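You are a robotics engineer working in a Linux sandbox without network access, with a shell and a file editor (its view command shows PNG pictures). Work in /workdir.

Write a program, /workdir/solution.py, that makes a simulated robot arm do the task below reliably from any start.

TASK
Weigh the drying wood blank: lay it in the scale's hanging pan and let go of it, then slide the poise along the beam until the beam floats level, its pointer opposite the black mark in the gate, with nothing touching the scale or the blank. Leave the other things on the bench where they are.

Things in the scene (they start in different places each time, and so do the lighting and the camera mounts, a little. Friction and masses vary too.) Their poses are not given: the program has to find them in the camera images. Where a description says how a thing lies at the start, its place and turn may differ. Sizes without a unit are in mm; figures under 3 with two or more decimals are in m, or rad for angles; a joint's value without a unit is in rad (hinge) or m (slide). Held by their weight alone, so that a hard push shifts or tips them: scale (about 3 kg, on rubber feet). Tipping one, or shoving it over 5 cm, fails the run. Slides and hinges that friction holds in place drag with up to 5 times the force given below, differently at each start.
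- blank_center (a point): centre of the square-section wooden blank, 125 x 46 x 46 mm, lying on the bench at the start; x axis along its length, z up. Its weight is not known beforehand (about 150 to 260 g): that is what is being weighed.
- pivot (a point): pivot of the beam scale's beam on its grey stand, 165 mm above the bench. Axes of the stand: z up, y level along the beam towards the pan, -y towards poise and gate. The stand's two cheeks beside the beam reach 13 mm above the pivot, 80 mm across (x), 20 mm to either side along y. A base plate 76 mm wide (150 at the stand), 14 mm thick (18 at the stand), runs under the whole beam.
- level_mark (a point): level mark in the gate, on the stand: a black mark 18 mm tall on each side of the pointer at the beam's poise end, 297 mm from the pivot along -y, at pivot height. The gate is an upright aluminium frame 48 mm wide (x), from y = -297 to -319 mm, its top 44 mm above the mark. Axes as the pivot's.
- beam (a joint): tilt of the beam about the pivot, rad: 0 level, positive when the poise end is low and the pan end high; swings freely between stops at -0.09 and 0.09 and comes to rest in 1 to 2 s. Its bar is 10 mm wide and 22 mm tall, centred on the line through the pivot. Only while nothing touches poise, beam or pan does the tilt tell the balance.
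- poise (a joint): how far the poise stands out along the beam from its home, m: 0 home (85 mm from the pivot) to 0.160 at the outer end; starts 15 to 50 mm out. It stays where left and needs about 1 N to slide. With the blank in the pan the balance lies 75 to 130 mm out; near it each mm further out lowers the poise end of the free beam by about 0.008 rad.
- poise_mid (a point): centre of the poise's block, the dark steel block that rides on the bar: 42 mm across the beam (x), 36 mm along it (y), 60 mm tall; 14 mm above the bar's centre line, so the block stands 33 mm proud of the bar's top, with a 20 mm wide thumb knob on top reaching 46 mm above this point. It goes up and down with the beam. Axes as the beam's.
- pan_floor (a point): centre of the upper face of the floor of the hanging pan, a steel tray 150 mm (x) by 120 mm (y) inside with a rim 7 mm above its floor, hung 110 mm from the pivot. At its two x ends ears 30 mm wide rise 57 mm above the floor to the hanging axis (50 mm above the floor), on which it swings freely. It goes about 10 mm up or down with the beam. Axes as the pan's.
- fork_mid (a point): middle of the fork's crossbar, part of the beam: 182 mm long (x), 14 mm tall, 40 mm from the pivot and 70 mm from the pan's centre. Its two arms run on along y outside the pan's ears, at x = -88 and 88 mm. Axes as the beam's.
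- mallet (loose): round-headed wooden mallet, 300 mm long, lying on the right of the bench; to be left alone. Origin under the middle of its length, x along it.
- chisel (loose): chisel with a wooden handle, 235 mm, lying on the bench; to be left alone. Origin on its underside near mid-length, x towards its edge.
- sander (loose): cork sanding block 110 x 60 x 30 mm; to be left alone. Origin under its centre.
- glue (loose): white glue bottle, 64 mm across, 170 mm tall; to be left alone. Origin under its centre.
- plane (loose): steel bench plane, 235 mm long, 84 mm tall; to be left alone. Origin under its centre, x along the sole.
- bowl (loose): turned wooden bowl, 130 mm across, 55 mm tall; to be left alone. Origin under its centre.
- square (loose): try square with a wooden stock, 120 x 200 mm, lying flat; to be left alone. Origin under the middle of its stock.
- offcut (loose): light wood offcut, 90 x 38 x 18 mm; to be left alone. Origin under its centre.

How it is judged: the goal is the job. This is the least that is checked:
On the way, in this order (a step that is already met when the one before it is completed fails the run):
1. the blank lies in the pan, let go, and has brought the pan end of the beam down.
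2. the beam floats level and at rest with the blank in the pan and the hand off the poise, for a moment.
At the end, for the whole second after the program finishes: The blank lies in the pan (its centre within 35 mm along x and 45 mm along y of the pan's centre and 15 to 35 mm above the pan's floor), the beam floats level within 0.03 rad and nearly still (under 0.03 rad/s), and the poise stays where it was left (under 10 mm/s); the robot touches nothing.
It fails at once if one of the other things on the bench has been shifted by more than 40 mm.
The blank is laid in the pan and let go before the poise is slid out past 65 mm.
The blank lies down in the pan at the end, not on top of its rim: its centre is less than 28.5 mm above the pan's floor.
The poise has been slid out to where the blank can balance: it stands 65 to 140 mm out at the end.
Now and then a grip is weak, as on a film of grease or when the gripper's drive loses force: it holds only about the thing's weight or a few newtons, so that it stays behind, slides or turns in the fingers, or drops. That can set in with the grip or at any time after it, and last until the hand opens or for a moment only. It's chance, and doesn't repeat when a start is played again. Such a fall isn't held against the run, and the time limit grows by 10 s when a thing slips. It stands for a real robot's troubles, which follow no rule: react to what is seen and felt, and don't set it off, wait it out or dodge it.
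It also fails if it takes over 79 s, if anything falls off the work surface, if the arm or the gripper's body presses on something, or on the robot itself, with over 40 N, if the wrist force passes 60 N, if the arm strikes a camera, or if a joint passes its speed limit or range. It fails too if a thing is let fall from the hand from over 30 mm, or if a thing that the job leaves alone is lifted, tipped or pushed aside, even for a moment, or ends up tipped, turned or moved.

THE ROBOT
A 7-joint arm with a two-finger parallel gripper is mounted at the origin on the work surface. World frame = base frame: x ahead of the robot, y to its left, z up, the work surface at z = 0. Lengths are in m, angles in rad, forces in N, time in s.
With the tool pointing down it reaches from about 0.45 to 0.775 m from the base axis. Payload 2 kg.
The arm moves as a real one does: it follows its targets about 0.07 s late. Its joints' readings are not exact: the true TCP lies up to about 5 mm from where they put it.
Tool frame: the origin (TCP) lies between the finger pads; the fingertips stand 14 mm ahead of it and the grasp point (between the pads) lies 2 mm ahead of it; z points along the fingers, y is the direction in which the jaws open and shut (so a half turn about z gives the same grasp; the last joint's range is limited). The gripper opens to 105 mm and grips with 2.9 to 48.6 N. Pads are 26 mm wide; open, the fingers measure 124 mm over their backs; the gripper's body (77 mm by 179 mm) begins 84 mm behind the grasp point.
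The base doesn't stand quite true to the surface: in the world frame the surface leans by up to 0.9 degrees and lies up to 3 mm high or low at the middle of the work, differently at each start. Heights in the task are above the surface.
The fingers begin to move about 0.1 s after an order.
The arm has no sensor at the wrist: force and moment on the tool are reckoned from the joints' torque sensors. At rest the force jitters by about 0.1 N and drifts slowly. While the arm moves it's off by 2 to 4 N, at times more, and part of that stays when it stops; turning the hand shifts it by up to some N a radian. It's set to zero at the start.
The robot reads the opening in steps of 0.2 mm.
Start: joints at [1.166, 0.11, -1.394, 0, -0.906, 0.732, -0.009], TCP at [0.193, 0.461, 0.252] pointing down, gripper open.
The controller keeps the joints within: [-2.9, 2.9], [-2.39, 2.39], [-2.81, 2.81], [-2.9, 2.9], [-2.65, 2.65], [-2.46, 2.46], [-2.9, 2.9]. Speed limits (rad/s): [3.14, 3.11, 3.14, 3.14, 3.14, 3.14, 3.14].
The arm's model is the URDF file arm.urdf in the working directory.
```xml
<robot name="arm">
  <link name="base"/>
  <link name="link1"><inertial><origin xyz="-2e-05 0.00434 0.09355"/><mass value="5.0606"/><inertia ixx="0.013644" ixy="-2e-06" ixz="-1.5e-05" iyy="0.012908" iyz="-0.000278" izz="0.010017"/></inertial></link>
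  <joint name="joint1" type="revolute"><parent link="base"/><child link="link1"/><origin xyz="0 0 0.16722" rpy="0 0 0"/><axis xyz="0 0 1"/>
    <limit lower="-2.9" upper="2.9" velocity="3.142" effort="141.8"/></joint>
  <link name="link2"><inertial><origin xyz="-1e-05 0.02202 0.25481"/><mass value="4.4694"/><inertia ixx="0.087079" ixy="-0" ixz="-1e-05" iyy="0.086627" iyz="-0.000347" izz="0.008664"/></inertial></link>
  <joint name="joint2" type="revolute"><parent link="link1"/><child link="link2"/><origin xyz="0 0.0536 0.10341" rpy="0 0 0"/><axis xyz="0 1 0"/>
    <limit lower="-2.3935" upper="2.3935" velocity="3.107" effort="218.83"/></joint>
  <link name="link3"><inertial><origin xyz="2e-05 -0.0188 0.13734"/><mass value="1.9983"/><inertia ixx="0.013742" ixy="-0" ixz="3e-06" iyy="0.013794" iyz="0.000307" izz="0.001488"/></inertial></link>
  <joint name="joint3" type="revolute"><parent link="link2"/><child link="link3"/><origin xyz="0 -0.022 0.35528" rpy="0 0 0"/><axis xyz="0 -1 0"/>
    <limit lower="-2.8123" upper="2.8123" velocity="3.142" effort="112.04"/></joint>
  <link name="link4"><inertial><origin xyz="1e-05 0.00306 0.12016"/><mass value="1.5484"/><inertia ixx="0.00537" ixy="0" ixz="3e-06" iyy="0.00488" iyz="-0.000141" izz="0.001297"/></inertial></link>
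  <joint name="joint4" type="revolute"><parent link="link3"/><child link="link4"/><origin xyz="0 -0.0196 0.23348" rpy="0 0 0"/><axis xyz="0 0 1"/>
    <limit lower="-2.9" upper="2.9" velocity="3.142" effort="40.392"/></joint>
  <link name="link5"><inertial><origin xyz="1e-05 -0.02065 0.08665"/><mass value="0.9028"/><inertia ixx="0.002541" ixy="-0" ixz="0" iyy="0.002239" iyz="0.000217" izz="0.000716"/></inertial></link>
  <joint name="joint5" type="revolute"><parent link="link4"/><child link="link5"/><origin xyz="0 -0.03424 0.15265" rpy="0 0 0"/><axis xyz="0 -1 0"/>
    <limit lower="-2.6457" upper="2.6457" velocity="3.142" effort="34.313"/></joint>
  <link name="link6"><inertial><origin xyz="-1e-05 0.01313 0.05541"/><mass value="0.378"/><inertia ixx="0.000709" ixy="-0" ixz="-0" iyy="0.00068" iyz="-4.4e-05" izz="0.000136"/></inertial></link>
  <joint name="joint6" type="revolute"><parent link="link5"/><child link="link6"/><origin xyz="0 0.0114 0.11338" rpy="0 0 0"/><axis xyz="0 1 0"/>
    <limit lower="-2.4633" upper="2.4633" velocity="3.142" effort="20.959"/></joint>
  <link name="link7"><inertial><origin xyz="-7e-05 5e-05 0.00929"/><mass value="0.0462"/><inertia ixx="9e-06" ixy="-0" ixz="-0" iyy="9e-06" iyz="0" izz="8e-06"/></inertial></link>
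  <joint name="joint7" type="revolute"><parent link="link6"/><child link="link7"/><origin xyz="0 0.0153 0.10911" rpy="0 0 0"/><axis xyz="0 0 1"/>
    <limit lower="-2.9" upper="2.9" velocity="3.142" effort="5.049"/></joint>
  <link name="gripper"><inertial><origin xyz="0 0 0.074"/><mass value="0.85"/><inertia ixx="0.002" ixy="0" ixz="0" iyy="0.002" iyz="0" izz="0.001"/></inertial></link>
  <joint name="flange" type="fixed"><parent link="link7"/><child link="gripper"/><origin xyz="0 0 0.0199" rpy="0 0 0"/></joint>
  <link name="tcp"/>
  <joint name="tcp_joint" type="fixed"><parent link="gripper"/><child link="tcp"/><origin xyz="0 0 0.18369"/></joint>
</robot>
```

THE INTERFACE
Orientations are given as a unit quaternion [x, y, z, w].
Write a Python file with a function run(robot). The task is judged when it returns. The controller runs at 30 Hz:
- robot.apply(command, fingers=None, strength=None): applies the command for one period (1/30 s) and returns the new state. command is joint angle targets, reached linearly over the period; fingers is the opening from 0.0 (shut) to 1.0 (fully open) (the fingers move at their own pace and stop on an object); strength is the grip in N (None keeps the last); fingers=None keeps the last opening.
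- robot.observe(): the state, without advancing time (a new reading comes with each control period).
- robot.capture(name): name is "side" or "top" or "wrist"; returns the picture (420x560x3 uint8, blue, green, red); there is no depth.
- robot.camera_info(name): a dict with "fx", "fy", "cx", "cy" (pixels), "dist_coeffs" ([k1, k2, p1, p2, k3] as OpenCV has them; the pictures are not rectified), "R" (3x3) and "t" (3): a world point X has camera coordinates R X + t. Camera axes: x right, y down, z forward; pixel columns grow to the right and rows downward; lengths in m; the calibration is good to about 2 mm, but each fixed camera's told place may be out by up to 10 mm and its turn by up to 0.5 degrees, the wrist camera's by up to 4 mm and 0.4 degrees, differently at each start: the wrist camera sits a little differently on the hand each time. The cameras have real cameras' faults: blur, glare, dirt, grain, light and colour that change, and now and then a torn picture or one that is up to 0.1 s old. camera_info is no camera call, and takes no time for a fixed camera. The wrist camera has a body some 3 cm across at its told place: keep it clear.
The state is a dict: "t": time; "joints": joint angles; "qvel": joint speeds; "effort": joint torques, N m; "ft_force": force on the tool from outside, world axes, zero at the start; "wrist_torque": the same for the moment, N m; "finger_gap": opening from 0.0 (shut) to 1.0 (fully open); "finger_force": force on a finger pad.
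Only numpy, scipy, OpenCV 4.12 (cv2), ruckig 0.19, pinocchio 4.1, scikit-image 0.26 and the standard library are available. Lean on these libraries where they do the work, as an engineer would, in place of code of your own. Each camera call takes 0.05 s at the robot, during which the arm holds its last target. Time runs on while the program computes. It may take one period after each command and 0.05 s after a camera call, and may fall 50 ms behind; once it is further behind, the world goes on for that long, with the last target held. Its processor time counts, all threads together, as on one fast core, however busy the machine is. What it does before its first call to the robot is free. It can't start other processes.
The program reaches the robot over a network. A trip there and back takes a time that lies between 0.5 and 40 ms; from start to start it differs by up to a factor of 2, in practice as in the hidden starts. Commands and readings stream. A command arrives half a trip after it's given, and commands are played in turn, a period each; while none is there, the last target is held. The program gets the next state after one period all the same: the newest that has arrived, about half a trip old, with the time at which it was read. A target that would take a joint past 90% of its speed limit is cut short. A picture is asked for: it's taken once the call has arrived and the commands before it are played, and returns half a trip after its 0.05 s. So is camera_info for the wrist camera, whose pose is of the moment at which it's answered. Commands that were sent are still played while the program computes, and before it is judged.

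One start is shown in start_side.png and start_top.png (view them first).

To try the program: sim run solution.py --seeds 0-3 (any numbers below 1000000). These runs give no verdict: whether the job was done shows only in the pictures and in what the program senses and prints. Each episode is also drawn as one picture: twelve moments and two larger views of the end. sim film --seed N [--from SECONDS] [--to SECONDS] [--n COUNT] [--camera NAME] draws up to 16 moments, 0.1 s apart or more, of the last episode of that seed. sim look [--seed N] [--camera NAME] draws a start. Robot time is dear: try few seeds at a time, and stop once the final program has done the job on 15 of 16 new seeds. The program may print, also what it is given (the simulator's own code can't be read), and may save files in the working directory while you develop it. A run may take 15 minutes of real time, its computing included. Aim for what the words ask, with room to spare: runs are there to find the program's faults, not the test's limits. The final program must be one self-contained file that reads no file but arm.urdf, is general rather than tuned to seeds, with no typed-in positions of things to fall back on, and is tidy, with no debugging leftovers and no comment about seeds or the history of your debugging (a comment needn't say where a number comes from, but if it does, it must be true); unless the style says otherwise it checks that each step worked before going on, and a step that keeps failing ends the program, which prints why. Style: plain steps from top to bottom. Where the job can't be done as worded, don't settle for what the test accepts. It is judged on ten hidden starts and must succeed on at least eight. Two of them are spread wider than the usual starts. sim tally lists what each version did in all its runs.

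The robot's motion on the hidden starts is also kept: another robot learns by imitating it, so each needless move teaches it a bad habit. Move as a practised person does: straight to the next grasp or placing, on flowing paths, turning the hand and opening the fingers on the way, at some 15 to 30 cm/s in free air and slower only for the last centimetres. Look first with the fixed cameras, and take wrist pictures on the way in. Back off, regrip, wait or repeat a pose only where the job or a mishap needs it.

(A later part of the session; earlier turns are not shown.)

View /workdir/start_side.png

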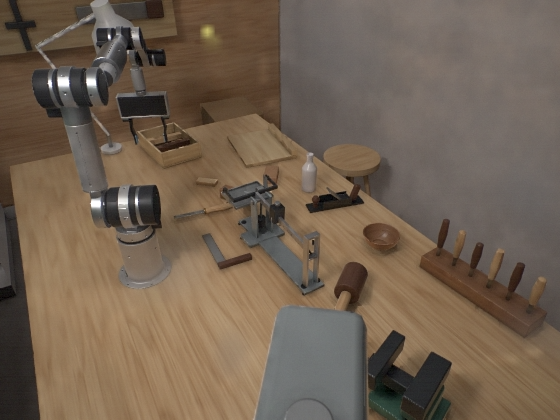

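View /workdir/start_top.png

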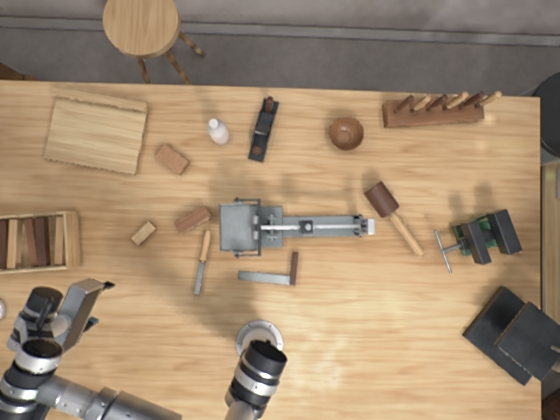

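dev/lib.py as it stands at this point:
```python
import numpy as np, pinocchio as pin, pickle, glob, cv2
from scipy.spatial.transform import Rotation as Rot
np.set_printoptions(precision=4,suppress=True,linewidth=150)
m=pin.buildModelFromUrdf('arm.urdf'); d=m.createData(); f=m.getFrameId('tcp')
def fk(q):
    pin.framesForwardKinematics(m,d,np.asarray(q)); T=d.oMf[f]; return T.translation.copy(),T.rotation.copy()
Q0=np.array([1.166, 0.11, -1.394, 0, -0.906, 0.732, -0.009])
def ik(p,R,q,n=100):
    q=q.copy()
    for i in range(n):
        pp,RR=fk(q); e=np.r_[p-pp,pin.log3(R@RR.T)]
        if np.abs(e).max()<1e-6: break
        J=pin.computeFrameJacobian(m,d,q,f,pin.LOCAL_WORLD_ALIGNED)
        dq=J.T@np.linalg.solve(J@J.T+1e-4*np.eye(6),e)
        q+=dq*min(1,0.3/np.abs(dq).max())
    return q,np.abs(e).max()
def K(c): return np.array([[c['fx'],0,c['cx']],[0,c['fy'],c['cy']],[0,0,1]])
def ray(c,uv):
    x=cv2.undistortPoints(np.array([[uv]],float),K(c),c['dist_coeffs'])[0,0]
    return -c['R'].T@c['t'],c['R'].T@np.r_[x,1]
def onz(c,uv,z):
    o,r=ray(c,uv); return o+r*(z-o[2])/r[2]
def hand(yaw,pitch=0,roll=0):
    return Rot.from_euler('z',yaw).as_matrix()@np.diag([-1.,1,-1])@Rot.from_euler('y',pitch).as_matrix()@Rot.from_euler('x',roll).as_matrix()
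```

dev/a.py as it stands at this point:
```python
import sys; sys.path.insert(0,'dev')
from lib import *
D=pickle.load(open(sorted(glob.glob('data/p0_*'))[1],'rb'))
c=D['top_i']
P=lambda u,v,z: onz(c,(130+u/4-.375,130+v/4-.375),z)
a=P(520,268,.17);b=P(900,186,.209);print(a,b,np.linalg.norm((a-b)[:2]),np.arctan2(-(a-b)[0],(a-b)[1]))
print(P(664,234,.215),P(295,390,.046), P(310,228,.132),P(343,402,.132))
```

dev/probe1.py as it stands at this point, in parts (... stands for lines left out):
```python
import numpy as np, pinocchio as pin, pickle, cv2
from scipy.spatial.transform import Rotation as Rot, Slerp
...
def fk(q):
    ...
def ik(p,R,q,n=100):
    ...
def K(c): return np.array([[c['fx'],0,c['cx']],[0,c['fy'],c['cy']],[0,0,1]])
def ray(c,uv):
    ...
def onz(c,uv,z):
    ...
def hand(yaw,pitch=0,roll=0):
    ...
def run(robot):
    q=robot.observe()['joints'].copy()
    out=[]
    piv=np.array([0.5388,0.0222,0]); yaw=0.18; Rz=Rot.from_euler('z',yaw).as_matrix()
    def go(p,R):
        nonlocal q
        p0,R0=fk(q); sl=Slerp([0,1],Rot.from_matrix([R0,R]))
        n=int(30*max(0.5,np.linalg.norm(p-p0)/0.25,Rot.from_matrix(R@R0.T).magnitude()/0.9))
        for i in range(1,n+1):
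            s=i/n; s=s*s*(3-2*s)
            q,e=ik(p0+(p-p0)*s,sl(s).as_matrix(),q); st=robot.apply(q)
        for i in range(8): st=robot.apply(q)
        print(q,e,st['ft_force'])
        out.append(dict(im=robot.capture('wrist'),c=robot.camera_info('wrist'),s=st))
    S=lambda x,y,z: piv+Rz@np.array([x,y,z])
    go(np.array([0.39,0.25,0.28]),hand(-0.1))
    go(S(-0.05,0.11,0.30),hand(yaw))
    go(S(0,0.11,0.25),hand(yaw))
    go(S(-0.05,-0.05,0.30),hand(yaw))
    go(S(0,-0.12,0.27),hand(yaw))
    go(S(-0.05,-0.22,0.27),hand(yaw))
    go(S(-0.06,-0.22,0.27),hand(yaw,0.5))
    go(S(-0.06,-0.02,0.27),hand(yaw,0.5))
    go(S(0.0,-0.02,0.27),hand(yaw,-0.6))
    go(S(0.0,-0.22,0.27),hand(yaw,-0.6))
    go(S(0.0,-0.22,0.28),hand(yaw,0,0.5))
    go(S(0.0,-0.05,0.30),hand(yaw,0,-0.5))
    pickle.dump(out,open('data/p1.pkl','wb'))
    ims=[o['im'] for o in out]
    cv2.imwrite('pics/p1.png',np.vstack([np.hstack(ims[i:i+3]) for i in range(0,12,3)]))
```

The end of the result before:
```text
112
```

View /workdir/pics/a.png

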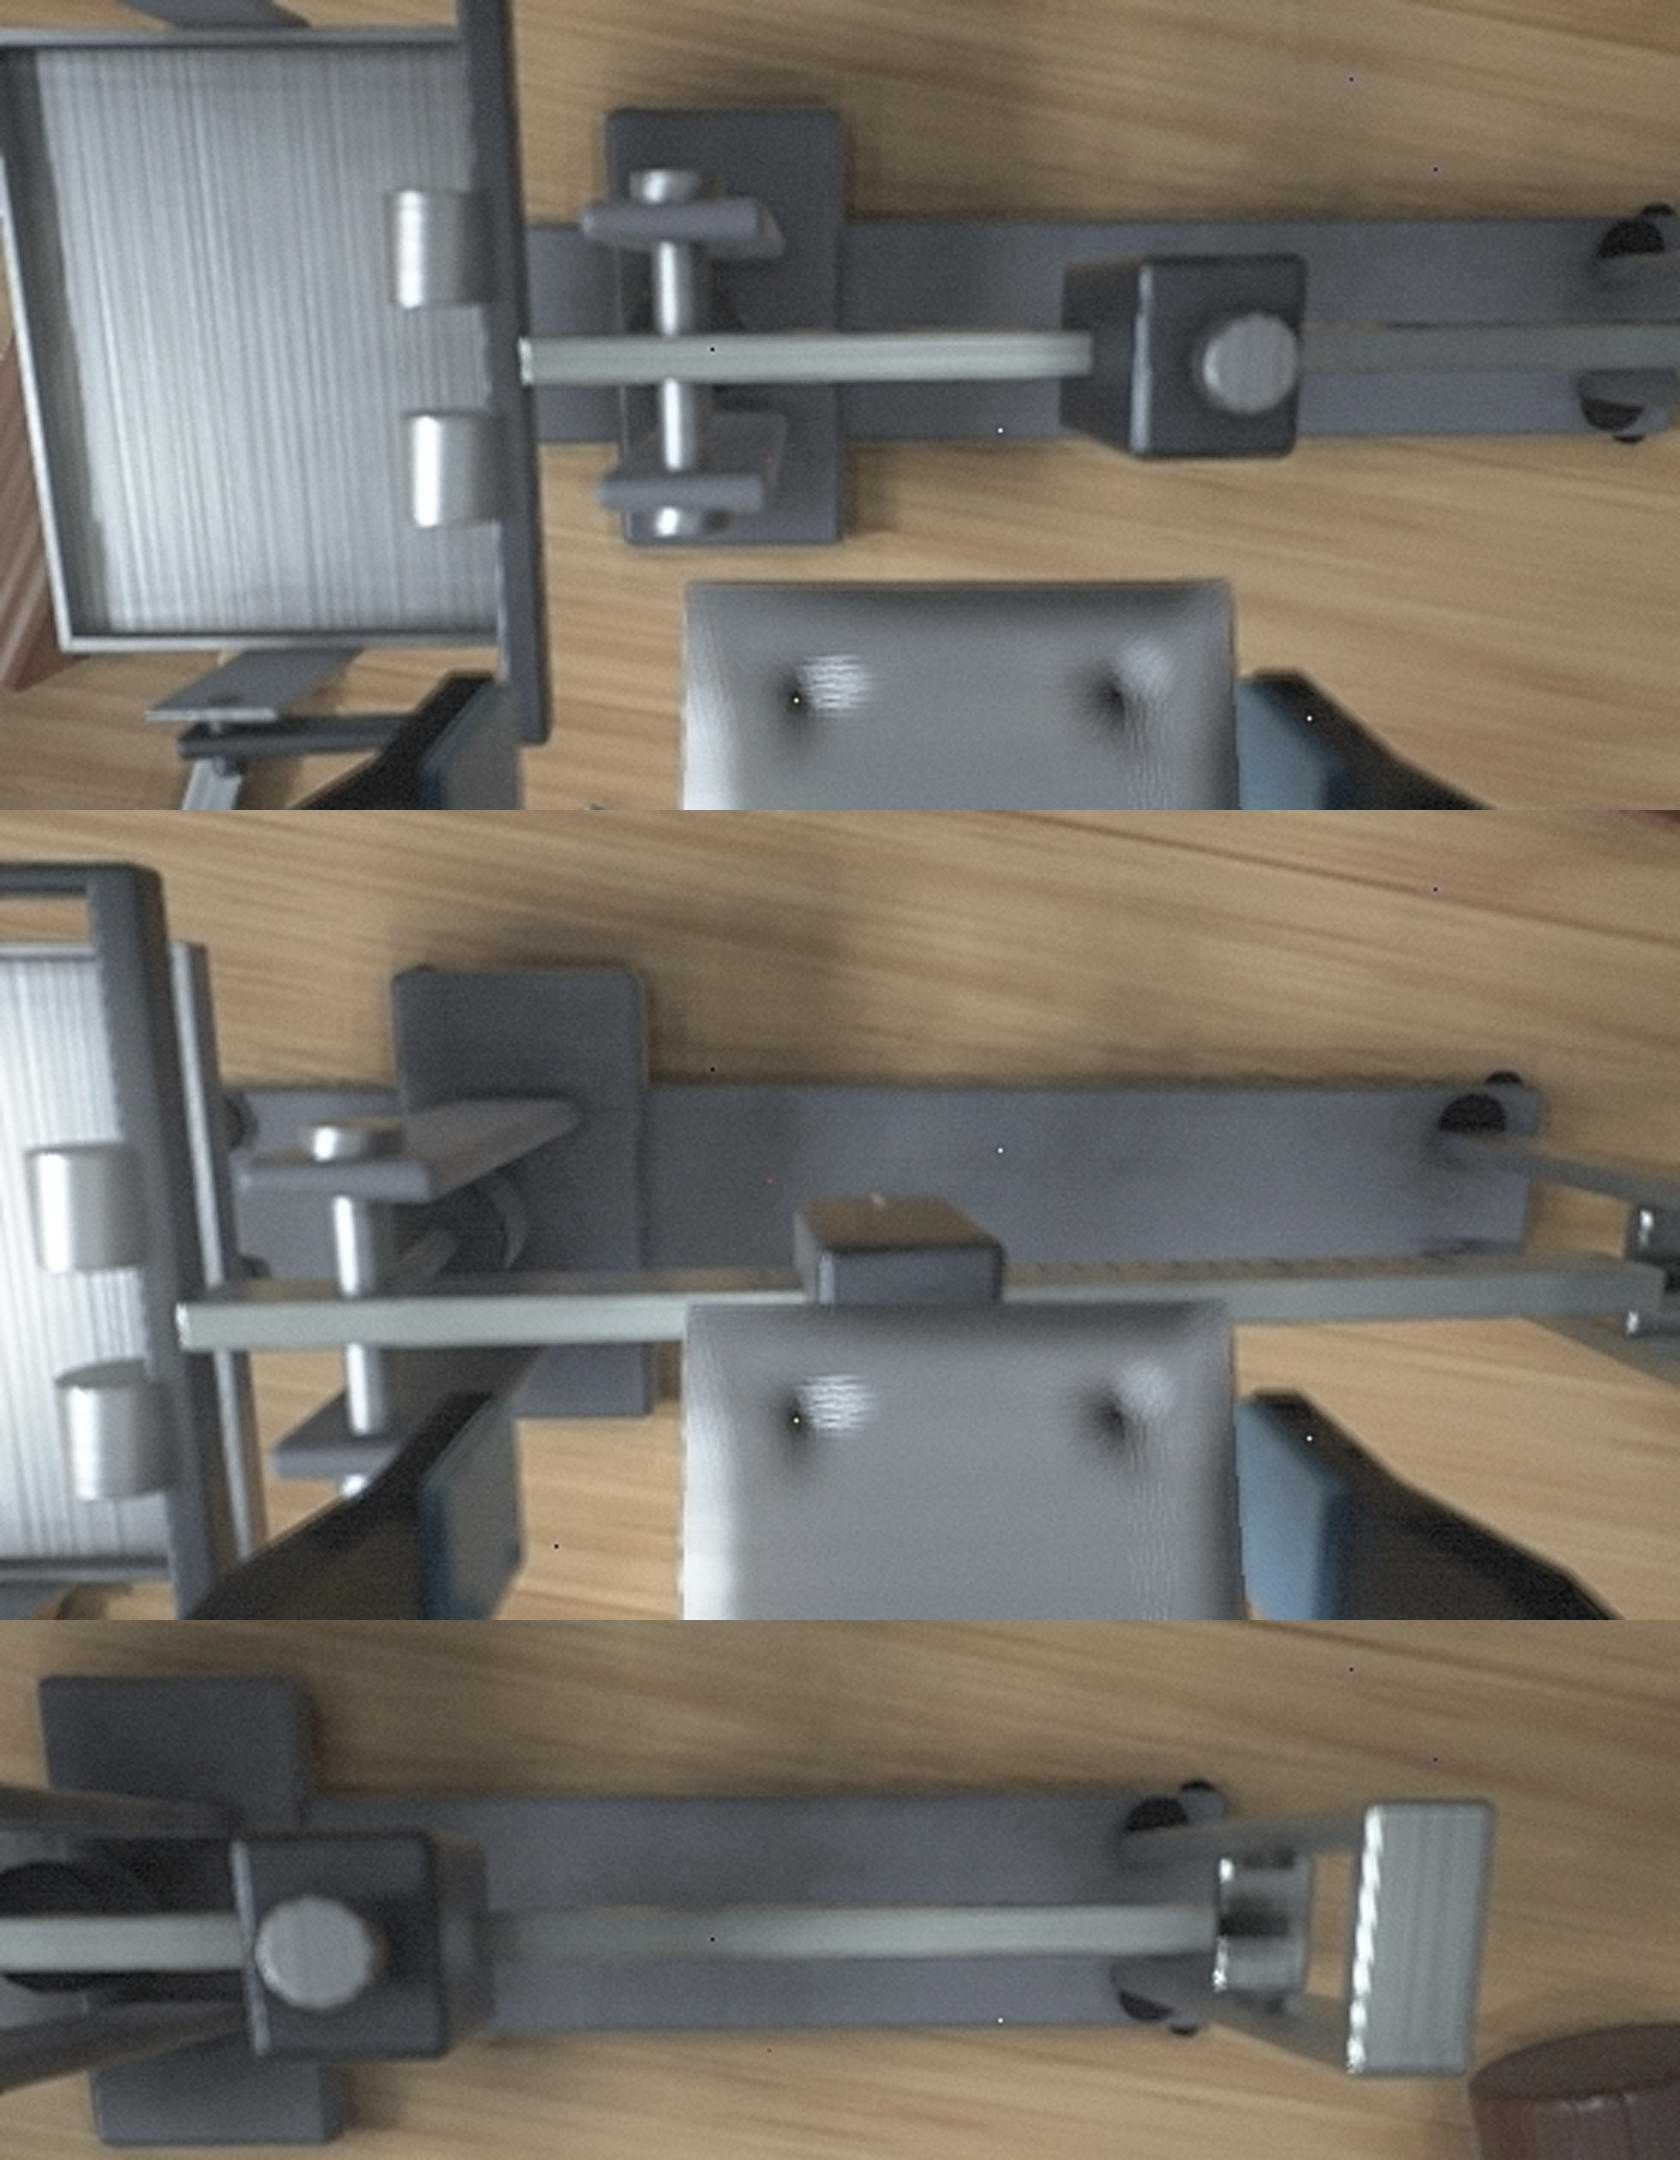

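```bash
cd /workdir; cat > dev/a.py <<'E'
import sys; sys.path.insert(0,'dev')
from lib import *
o=pickle.load(open('data/p1.pkl','rb'))
off={3:(0,0),4:(810,30),5:(1620,10)}
def uv(k,u,v): return ((u-1)/3,(v-off[k][0]-1)/3+off[k][1])
def tri(*obs):
    A=np.zeros((3,3));b=np.zeros(3);L=[]
    for k,u,v in obs:
        c,r=ray(o[k]['c'],uv(k,u,v)); r/=np.linalg.norm(r); M=np.eye(3)-np.outer(r,r);A+=M;b+=M@c;L.append((M,c))
    X=np.linalg.solve(A,b); return X,max(np.linalg.norm(M@(X-c)) for M,c in L)
P=lambda k,u,v,z: onz(o[k]['c'],uv(k,u,v),z)
a=(P(3,672,218,.178)+P(3,683,490,.178))/2; g=P(5,1425,1935,.209)
yaw=np.arctan2(-(a-g)[0],(a-g)[1]); print(a,g,yaw,np.linalg.norm((a-g)[:2]))
Rz=Rot.from_euler('z',yaw).as_matrix(); S=lambda X:(Rz.T@(X-[a[0],a[1],0])*1000).round(1)
for n,ob in dict(cross1=[(3,842,108),(4,645,972),(5,298,1678)],cross2=[(3,607,108),(4,392,968),(5,38,1678)],cross3=[(3,842,545),(4,652,1415),(5,340,2143)],
  baseend=[(4,1540,1087),(5,1228,1792)],cheek1=[(3,760,200),(4,428,1163)],cheek2=[(3,583,202),(4,243,1163)],cheek3=[(3,760,237),(4,428,1200)],barend=[(3,520,338),(4,178,1302)],knob=[(3,1248,363),(5,313,1952)],
  cw1=[(3,412,190),(4,62,1148)],cw2=[(3,415,307),(4,65,1270)],cw3=[(3,428,412),(4,85,1378)],cw4=[(3,430,527),(4,92,1498)],pt=[(3,1305,255),(4,1003,1245),(5,440,1832)],bartip=[(4,1662,1265),(5,1215,1906)]).items():
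    X,e=tri(*ob); print(n,S(X),round(e*1000,1))
for n,(k,u,v,z) in dict(pancorner=(3,60,650,.132),ear1=(3,146,715,.182),ear2=(3,276,715,.182),armend=(3,178,742,.182),armo=(3,300,752,.18),armi=(3,300,733,.18),cb1=(3,548,742,.176),cb2=(3,510,742,.176),cwl=(3,388,250,.169),cwr=(3,475,250,.169),g1=(5,1365,1802,.209),g2=(5,1495,1802,.209),g3=(5,1470,2073,.209),panin=(4,205,945,.132),fork=(4,160,868,.176)).items(): print(n,S(P(k,u,v,z)))
E
python3 dev/a.py
python3 - <<'E'
import cv2,numpy as np
for j in range(2):
  ims=[cv2.resize(cv2.imread('looks/top_%d.png'%i)[125:305,125:305],None,fx=1.5,fy=1.5,interpolation=cv2.INTER_AREA) for i in range(12+49*j,12+49*j+49)]
  for i,im in enumerate(ims): cv2.putText(im,str(12+49*j+i),(3,260),0,0.6,(255,0,0),2)
  cv2.imwrite('pics/m%d.png'%j,np.vstack([np.hstack(ims[i:i+7]) for i in range(0,49,7)]))
E
```

View /workdir/pics/m0.png

```text
[0.5393 0.0131 0.178 ] [ 0.5983 -0.2891  0.209 ] 0.19282708105981897 0.3079032190249889
cross1 [ 71.  -39.9  13.6] 1.5
cross2 [72.2 38.6 17.6] 1.4
cross3 [-77.7 -36.9  14.6] 1.3
baseend [  32.3 -330.4   14.8] 0.0
cheek1 [ 33.5 -19.1 177.2] 0.2
cheek2 [ 33.6  19.6 174.4] 0.0
cheek3 [ 25.9 -18.8 177.8] 0.4
barend [  5.   35.  177.2] 0.3
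knob [   0.1 -114.9  214.6] 0.6
cw1 [ 36.9  57.3 172.3] 0.1
cw2 [ 12.   57.8 176.7] 0.2
cw3 [-11.1  56.8 177.2] 0.2
cw4 [-37.   57.9 179.6] 0.1
pt [  19.9 -132.4  194.5] 0.8
bartip [   3.4 -288.3  150.4] 0.5
pancorner [-78.8 176.7 132. ]
ear1 [-80.2 127.5 182. ]
ear2 [-80.8  97.1 182. ]
armend [-87.1 120.9 182. ]
armo [-90.8  93.4 180. ]
armi [-86.1  92.9 180. ]
cb1 [-90.9  35.4 176. ]
cb2 [-90.7  44.6 176. ]
cwl [ 24.3  65.  169. ]
cwr [ 24.   45.5 169. ]
g1 [  22.7 -295.5  209. ]
g2 [  22.3 -317.8  209. ]
g3 [ -24.7 -318.3  209. ]
panin [ 77.8  41.9 132. ]
fork [ 90.8  27.9 176. ]
```

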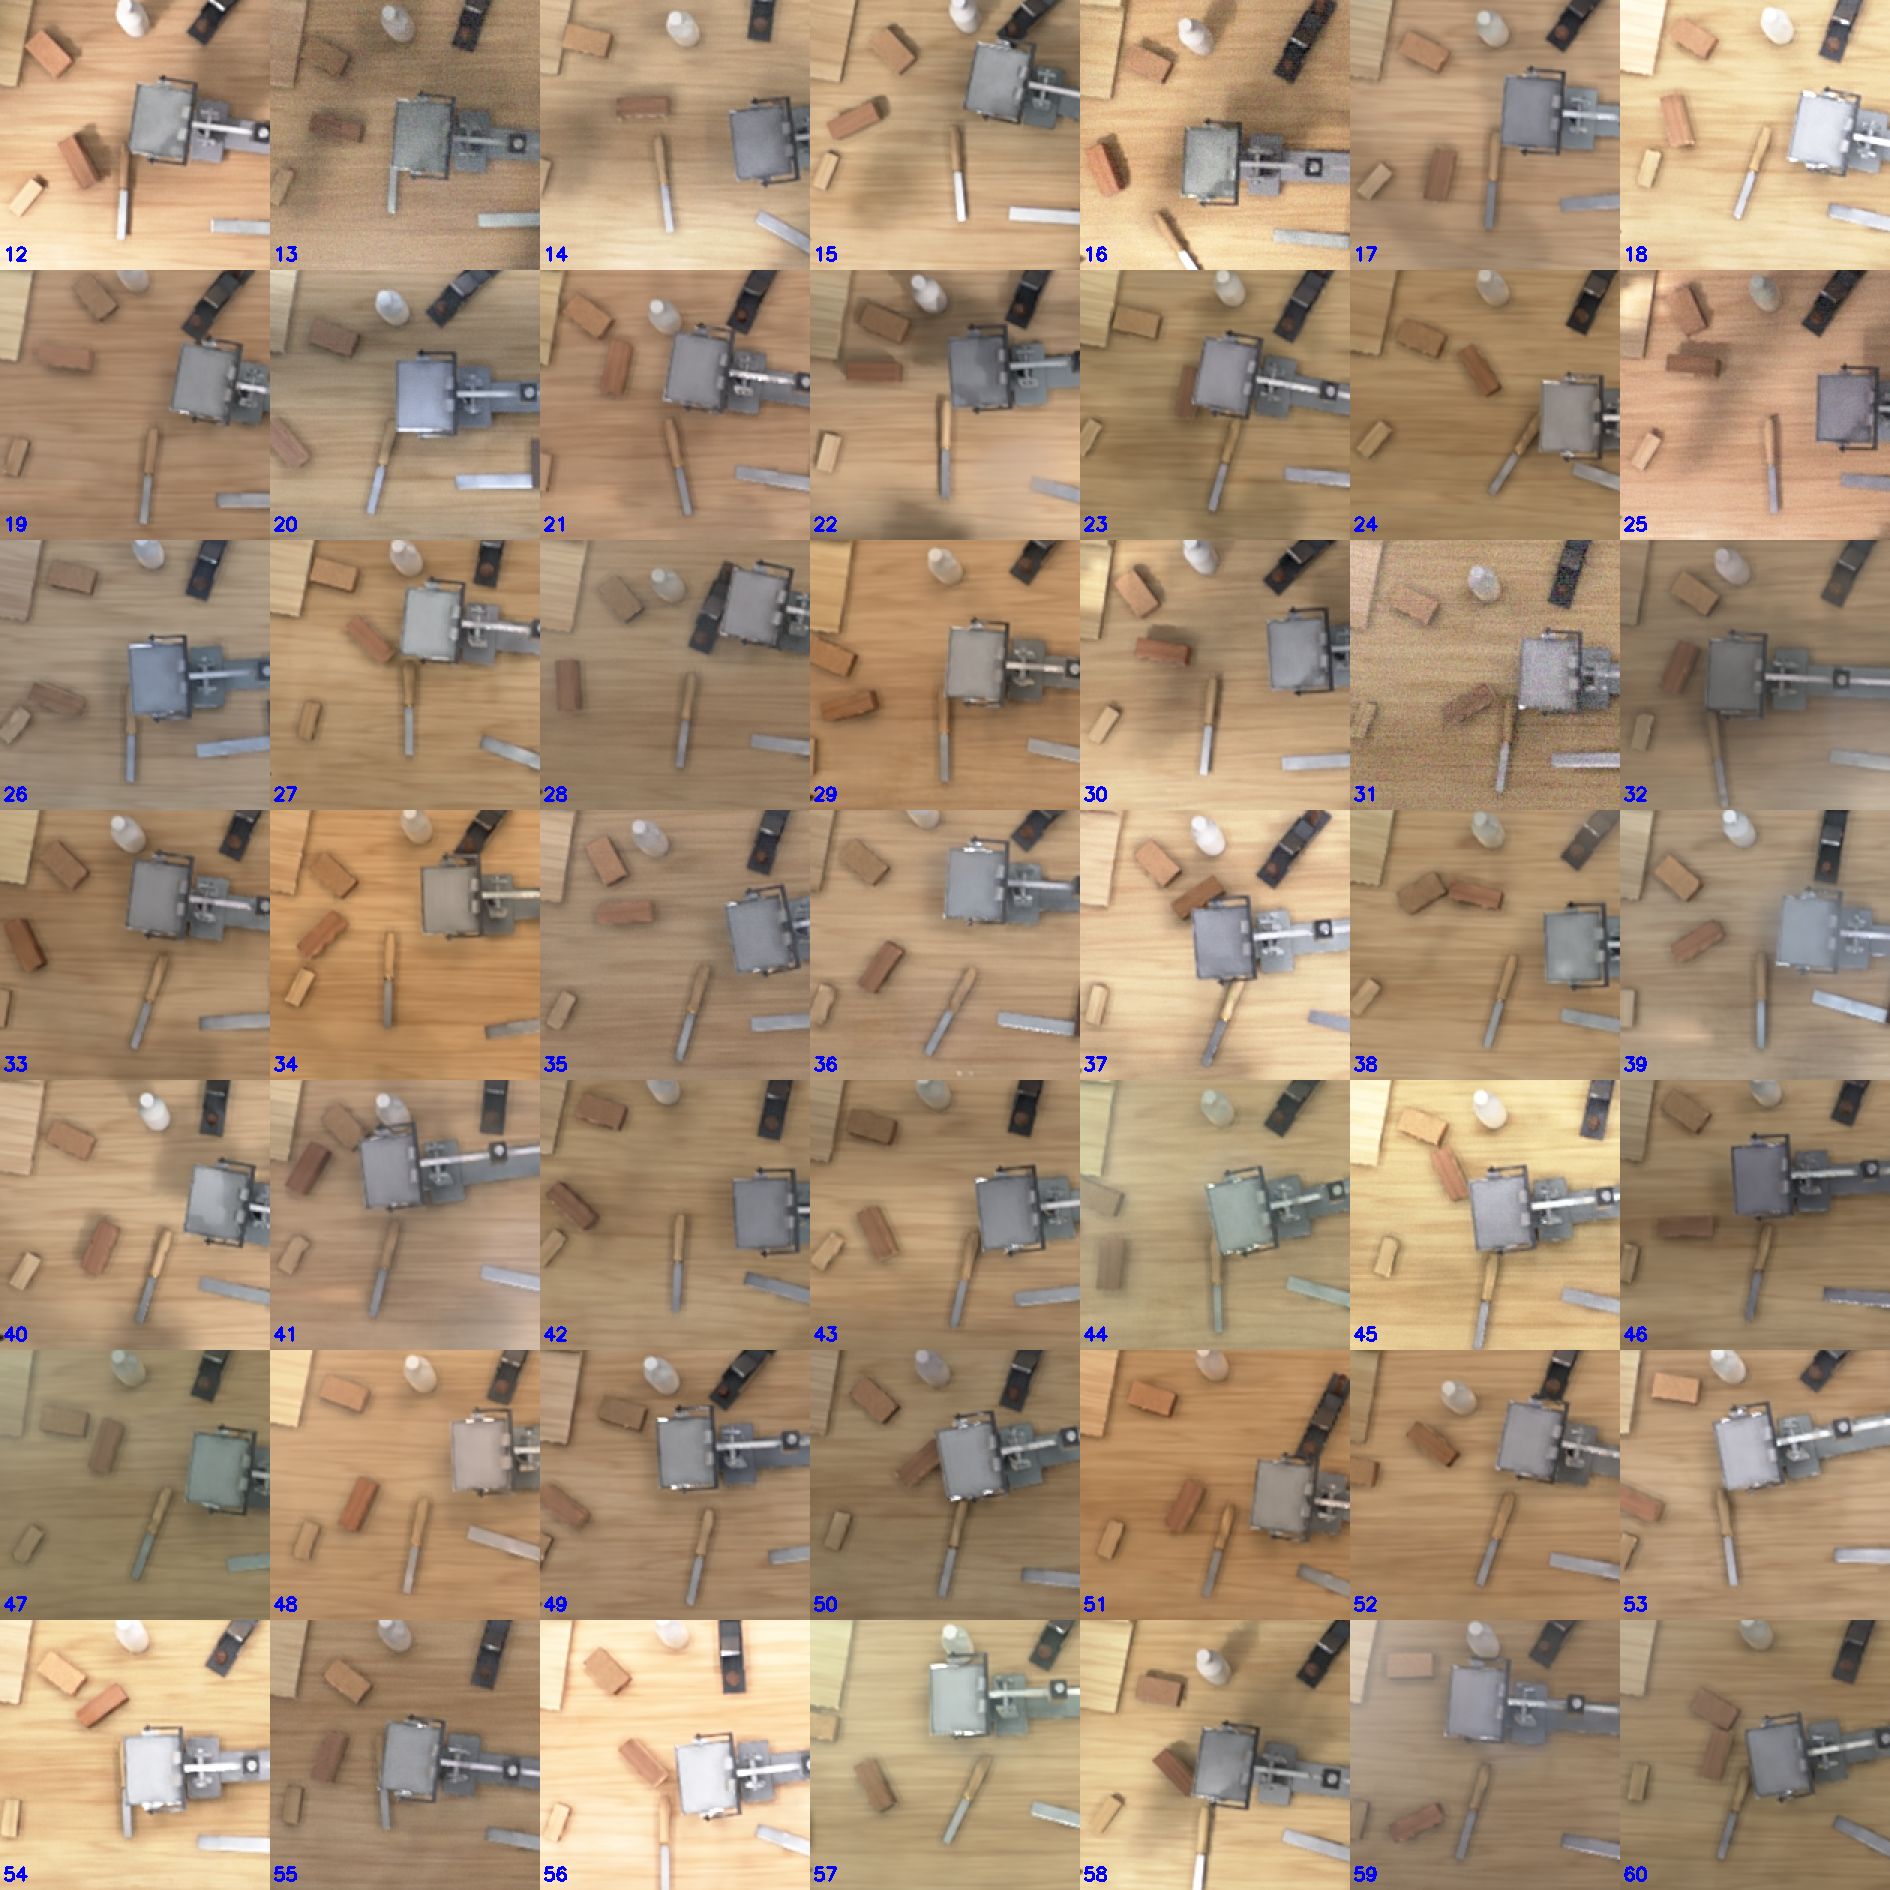

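```bash
cd /workdir; cat > dev/vis.py <<'E'
import cv2
import numpy as np
import pinocchio as pin
from scipy.spatial.transform import Rotation
from scipy.special import ndtri
from scipy.stats import qmc

cv2.setNumThreads(1)

# ---------------------------------------------------------------- shapes

def pose(xyz=(0, 0, 0), yaw=0.0, pitch=0.0, roll=0.0):
    T = np.eye(4)
    T[:3, :3] = pin.rpy.rpyToMatrix(float(roll), float(pitch), float(yaw))
    T[:3, 3] = xyz
    return T


def apply(T, points):
    return points @ T[:3, :3].T + T[:3, 3]


inv = np.linalg.inv


def boxes(*rows):
    """Boxes from rows (x0, x1, y0, y1, z0, z1) in mm, as an array [box, axis, low/high] in m."""
    return np.sort(np.array(rows, float).reshape(-1, 3, 2), axis=2) / 1000


def pair(x0, x1, *rest):
    """A box and its mirror image in x."""
    return (x0, x1, *rest), (-x0, -x1, *rest)


class Part:
    """A rigid part made of boxes. `sharp` boxes show straight edges; `blunt` ones only take up room."""

    def __init__(self, sharp, blunt=(), step=0.012):
        self.boxes = boxes(*sharp, *blunt)
        mids, halves, outward = [], [], []
        for box in self.boxes[:len(sharp)]:
            for axis in range(3):
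                a, b = (axis + 1) % 3, (axis + 2) % 3
                length = box[axis, 1] - box[axis, 0]
                n = int(length / step + 0.3)
                for i, j, k in np.ndindex(2, 2, n):
                    mid, half, out = np.zeros((3, 3))
                    mid[[axis, a, b]] = box[axis, 0] + (k + 0.5) * length / n, box[a, i], box[b, j]
                    half[axis] = 0.35 * length / n
                    out[[a, b]] = 2 * i - 1, 2 * j - 1
                    mids.append(mid), halves.append(half), outward.append(out)
        self.mids, self.halves, self.outward = (np.reshape(v, (-1, 3)) for v in (mids, halves, outward))


STAND = Part([(-38, 38, -330, -38, 2, 14), (-38, 38, 38, 110, 2, 14), (-75, 75, -38, 38, 2, 18),
              *pair(26, 34, -20, 20, 18, 178), *pair(18, 24, -319, -297, 14, 201), (-24, 24, -319, -297, 201, 209)],
             [(-40, 40, -6, 6, 159, 171), (-20, 20, -20, 20, 18, 70), (-18, 18, -319, -297, 120, 130)])
BEAM = Part([(-5, 5, -288, 35, -11, 11), (-91, 91, 35, 45, -7, 7), *pair(85, 91, 45, 118, -5, 5)],
            [*pair(12, 37, 45, 67, -10, 10)])
POISE = Part([(-21, 21, -18, 18, -30, 30)], [(-10, 10, -10, 10, 30, 46)])
PAN = Part([*pair(75, 78, -63, 63, -3, 7), (-75, 75, 60, 63, -3, 7), (-75, 75, -63, -60, -3, 7),
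            *pair(78, 81, -15, 15, 7, 57)], [(-75, 75, -60, 60, -3, 0)])
BLANK = Part([(-62.5, 62.5, -23, 23, -23, 23)], step=0.009)
SANDER = Part([(-55, 55, -30, 30, -15, 15)], step=0.009)
GLUE = Part([], [(-32, 32, -32, 32, 0, 135), (-18, 18, -18, 18, 135, 170)])

STOP = 0.09
TILT, OUT = 6, 7


def frame(p):
    return pose(p[:3], *p[3:6])


def scale_parts(p):
    """The scale's parts and their poses. p: foot of the pivot (x, y, z, yaw, pitch, roll), tilt, poise."""
    stand = frame(p)
    beam = stand @ pose((0, 0, 0.165), roll=p[TILT])
    poise = beam @ pose((0, -0.085 - p[OUT], 0.014))
    pan = stand @ pose((0, 0.110 * np.cos(p[TILT]), 0.115 + 0.110 * np.sin(p[TILT])))
    return [(STAND, stand), (BEAM, beam), (POISE, poise), (PAN, pan)]


def blank_parts(p):
    return [(BLANK, frame(p))]


def sander_parts(p):
    return [(SANDER, frame(p))]


def hand_parts(tool, gap):
    g = 500 * gap
    fingers = [(-13, 13, s * g, s * (g + 9.5), -30, 14) for s in (-1, 1)]
    fingers += [(-17, 17, s * g, s * (g + 12), -82, -30) for s in (-1, 1)]
    return [(Part([], fingers), tool)]


# ---------------------------------------------------------------- vision

class View:
    """A picture with the calibration of the moment."""

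    def __init__(self, picture, info, hand=None):
        self.K = np.array([[info["fx"], 0, info["cx"]], [0, info["fy"], info["cy"]], [0, 0, 1]])
        self.R, self.t = np.asarray(info["R"]), np.asarray(info["t"])
        self.eye = -self.R.T @ self.t
        self.hand = hand
        if np.any(info["dist_coeffs"]):
            picture = cv2.undistort(picture, self.K, np.asarray(info["dist_coeffs"]))
        self.image = cv2.GaussianBlur(np.log(picture.astype(np.float32) + 20), (0, 0), 0.8)

    def project(self, points):
        h = points @ (self.K @ self.R).T + self.K @ self.t
        return h[..., :2] / np.maximum(h[..., 2:], 1e-3)

    def shows(self, uv):
        u, v = uv[..., 0], uv[..., 1]
        inside = (u > 3) & (u < 556) & (v > 3) & (v < 416)
        if self.hand:
            inside &= (v < 365) & ((v < 178) | (u < 222) | (u > 447))
        return inside

    def hidden(self, points, parts):
        """Which points lie behind one of the parts."""
        result = np.zeros(len(points), bool)
        for part, T in parts + (self.hand or []):
            back = inv(T)
            eye = apply(back, self.eye)
            slope = 1 / (apply(back, points) - eye + 1e-12)
            near, far = 0.0, 1.0
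            for axis in range(3):
                a, b = (np.outer(part.boxes[:, axis, k] - eye[axis], slope[:, axis]) for k in (0, 1))
                near, far = np.maximum(near, np.minimum(a, b)), np.minimum(far, np.maximum(a, b))
            result |= (near < far).any(axis=0)
        return result

    def sample(self, uv):
        return cv2.remap(self.image, uv.astype(np.float32), None, cv2.INTER_LINEAR, borderMode=cv2.BORDER_REPLICATE)


def gather(parts, name, shift=1):
    return np.vstack([getattr(part, name) @ T[:3, :3].T + shift * T[:3, 3] for part, T in parts])


def measure_edges(view, model, p, spread, others):
    """For each visible piece of the model's edges: the picture's edges near it, in pixels along its normal,
    their strength, and how the piece moves along that normal with the parameters (per unit of spread)."""
    parts = model(p)
    mids, halves = gather(parts, "mids"), gather(parts, "halves", 0)
    uv = view.project(mids)
    along = view.project(mids + halves) - uv
    size = np.linalg.norm(along, axis=1)
    keep = np.flatnonzero(view.shows(uv) & (size > 0.6))
    keep = keep[~view.hidden(mids[keep] + 4e-4 * gather(parts, "outward", 0)[keep], parts + others)]
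    if len(keep) < 8:
        return None
    uv, along = uv[keep], along[keep]
    normal = along[:, ::-1] * (1, -1) / size[keep, None]
    J = np.stack([((view.project(gather(model(p + 0.01 * step), "mids")[keep]) - uv) * normal).sum(1) / 0.01
                  for step in np.diag(spread)], axis=1)

    reach = int(np.clip(2.5 * np.percentile(np.linalg.norm(J, axis=1), 80), 4, 45))
    line = uv[:, None] + np.arange(-reach - 2, reach + 3)[:, None] * normal[:, None]
    profile = sum(view.sample(line + k * along[:, None]) for k in (-1, -0.5, 0, 0.5, 1)) / 5
    slope = profile[:, 2:] - profile[:, :-2]
    grey = slope.mean(axis=2, keepdims=True)
    edge = np.sqrt(grey[..., 0] ** 2 + 3 * ((slope - grey) ** 2).sum(axis=2))
    left, mid, right = edge[:, :-2], edge[:, 1:-1], edge[:, 2:]
    peak = (mid > left) & (mid >= right) & view.shows(line[:, 2:-2])
    offset = np.arange(-reach, reach + 1) + 0.5 * (right - left) / np.maximum(2 * mid - left - right, 1e-6)
    floor = 0.05 + np.percentile(edge, 35) * 2
    strength = peak * mid ** 2 / (mid ** 2 + floor ** 2)
    best = np.argsort(-strength, axis=1)[:, :3 + reach // 6]
    return np.take_along_axis(offset * peak, best, 1), np.take_along_axis(strength, best, 1), J, uv, normal


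GUESSES = ndtri(qmc.Sobol(8, seed=0).random(1024))


def fit(view, model, p0, spread, others=(), rounds=2):
    """Fit the model's edges to the picture, starting from p0 +- spread.
    Returns the parameters and the share of the visible edges that the picture bears out."""
    p0, spread = np.array(p0, float), np.array(spread, float)
    p, support, n = p0, 0.0, len(p0)
    for turn in range(rounds):
        width = 0.25 ** min(turn, 1)
        found = measure_edges(view, model, p, spread * width, list(others))
        if found is None:
            return p0, 0.0
        offset, strength, J = (np.float32(a) for a in found[:3])
        prior = (p0 - p) / spread / width

        def match(steps, blur):
            miss = offset - (steps @ J.T)[..., None].astype(np.float32)
            return strength * np.exp(np.maximum(-0.5 / blur ** 2 * miss ** 2, -20))

        def worth(steps, blur):
            return match(steps, blur).max(axis=2).sum(axis=1) - 0.5 * width ** 2 * ((steps - prior) ** 2).sum(axis=1)

        blur = float(np.clip(0.25 * np.percentile(np.linalg.norm(J, axis=1), 80), 1.0, 5.0))
        steps = np.vstack([np.zeros(n), GUESSES[:512 if turn == 0 else 64, :n]])
        steps = steps[np.argsort(-worth(steps, blur))[:12 if turn == 0 else 4]]
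        for b in np.geomspace(blur, 0.8, 10).tolist():
            m = match(steps, b)
            m /= m.sum(axis=2, keepdims=True) + 0.3
            stiff = (width * b) ** 2 * 2
            H = J.T @ (m.sum(axis=2)[..., None] * J) + stiff * np.eye(n)
            steps = np.linalg.solve(H, ((m * offset).sum(axis=2) @ J + stiff * prior)[..., None])[..., 0]
        step = steps[[np.argmax(worth(steps, 1.0))]]
        p = p + step[0] * spread * width
        support = float(match(step, 1.0).max(axis=2).mean())
    return p, support
E
cat > dev/draw.py <<'E'
import numpy as np,cv2
def draw(V,pic,view,parts,z=2,others=[]):
    im=cv2.resize(pic,None,fx=z,fy=z,interpolation=cv2.INTER_CUBIC)
    m,h=V.gather(parts,'mids'),V.gather(parts,'halves',0)
    k=~view.hidden(m+4e-4*V.gather(parts,'outward',0),parts+others)&view.shows(view.project(m))
    for a,b in zip(view.project((m-h*.6)[k]),view.project((m+h*.6)[k])):
        cv2.line(im,tuple((((a+.5)*z-.5)*16).astype(int).tolist()),tuple((((b+.5)*z-.5)*16).astype(int).tolist()),(0,255,0),1,cv2.LINE_AA,4)
    return im
def grid(ims,n):
    ims=list(ims)
    while len(ims)%n: ims.append(np.zeros_like(ims[0]))
    return np.vstack([np.hstack(ims[i:i+n]) for i in range(0,len(ims),n)])
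E
cat > dev/a.py <<'E'
import sys,time; sys.path.insert(0,'dev')
from lib import *
import vis as V
from draw import *
o=pickle.load(open('data/p1.pkl','rb'))
p0=np.array([0.5388,0.0222,0,0.18,0,0,0.09,0.03]); ims=[]
for k,e in enumerate(o):
    p,R=fk(e['s']['joints']);T=np.eye(4);T[:3,:3]=R;T[:3,3]=p
    t=time.process_time()
    v=V.View(e['im'],e['c'],V.hand_parts(T,.105))
    p,s=V.fit(v,V.scale_parts,p0,[.008,.008,.004,.02,.01,.01,.02,.008],rounds=3)
    print(k,p,round(s,2),round(time.process_time()-t,3))
    ims.append(draw(V,e['im'],v,V.scale_parts(p),z=1.7)[:480])
cv2.imwrite('pics/a.png',grid([ims[i] for i in (1,2,3,4,5,7,10,11)],2))
E
OMP_NUM_THREADS=1 python3 dev/a.py
```

View /workdir/pics/a.png

```text
0 [0.5381 0.0119 0.0002 0.1859 0.0097 0.0037 0.0909 0.03  ] 0.33 0.07
1 [0.5357 0.0125 0.0002 0.1829 0.0175 0.0063 0.0855 0.03  ] 0.51 0.083
2 [0.5359 0.0115 0.0005 0.1786 0.0187 0.004  0.0922 0.03  ] 0.53 0.068
3 [ 0.535   0.0147 -0.0021  0.1828  0.0177  0.0158  0.1191  0.0288] 0.5 0.088
4 [0.5367 0.0131 0.0032 0.1838 0.0194 0.0033 0.089  0.0238] 0.47 0.085
5 [0.5367 0.0154 0.0003 0.1839 0.0175 0.022  0.0884 0.0234] 0.43 0.067
6 [ 0.538   0.0094 -0.0006  0.1763  0.0095  0.0104  0.0994  0.0177] 0.6 0.03
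7 [0.5378 0.014  0.0012 0.1794 0.0082 0.0103 0.1149 0.0299] 0.61 0.039
8 [ 0.5373  0.0128 -0.0008  0.1819  0.0133  0.0072  0.0903  0.03  ] 0.51 0.034
9 [ 0.5376  0.0165 -0.0037  0.1871  0.0165 -0.      0.0923  0.0277] 0.47 0.032
10 [ 0.5355  0.0109 -0.0032  0.1792  0.018  -0.0058  0.1075  0.0257] 0.46 0.045
11 [0.5374 0.0132 0.0058 0.1883 0.0157 0.0056 0.088  0.025 ] 0.48 0.075
```

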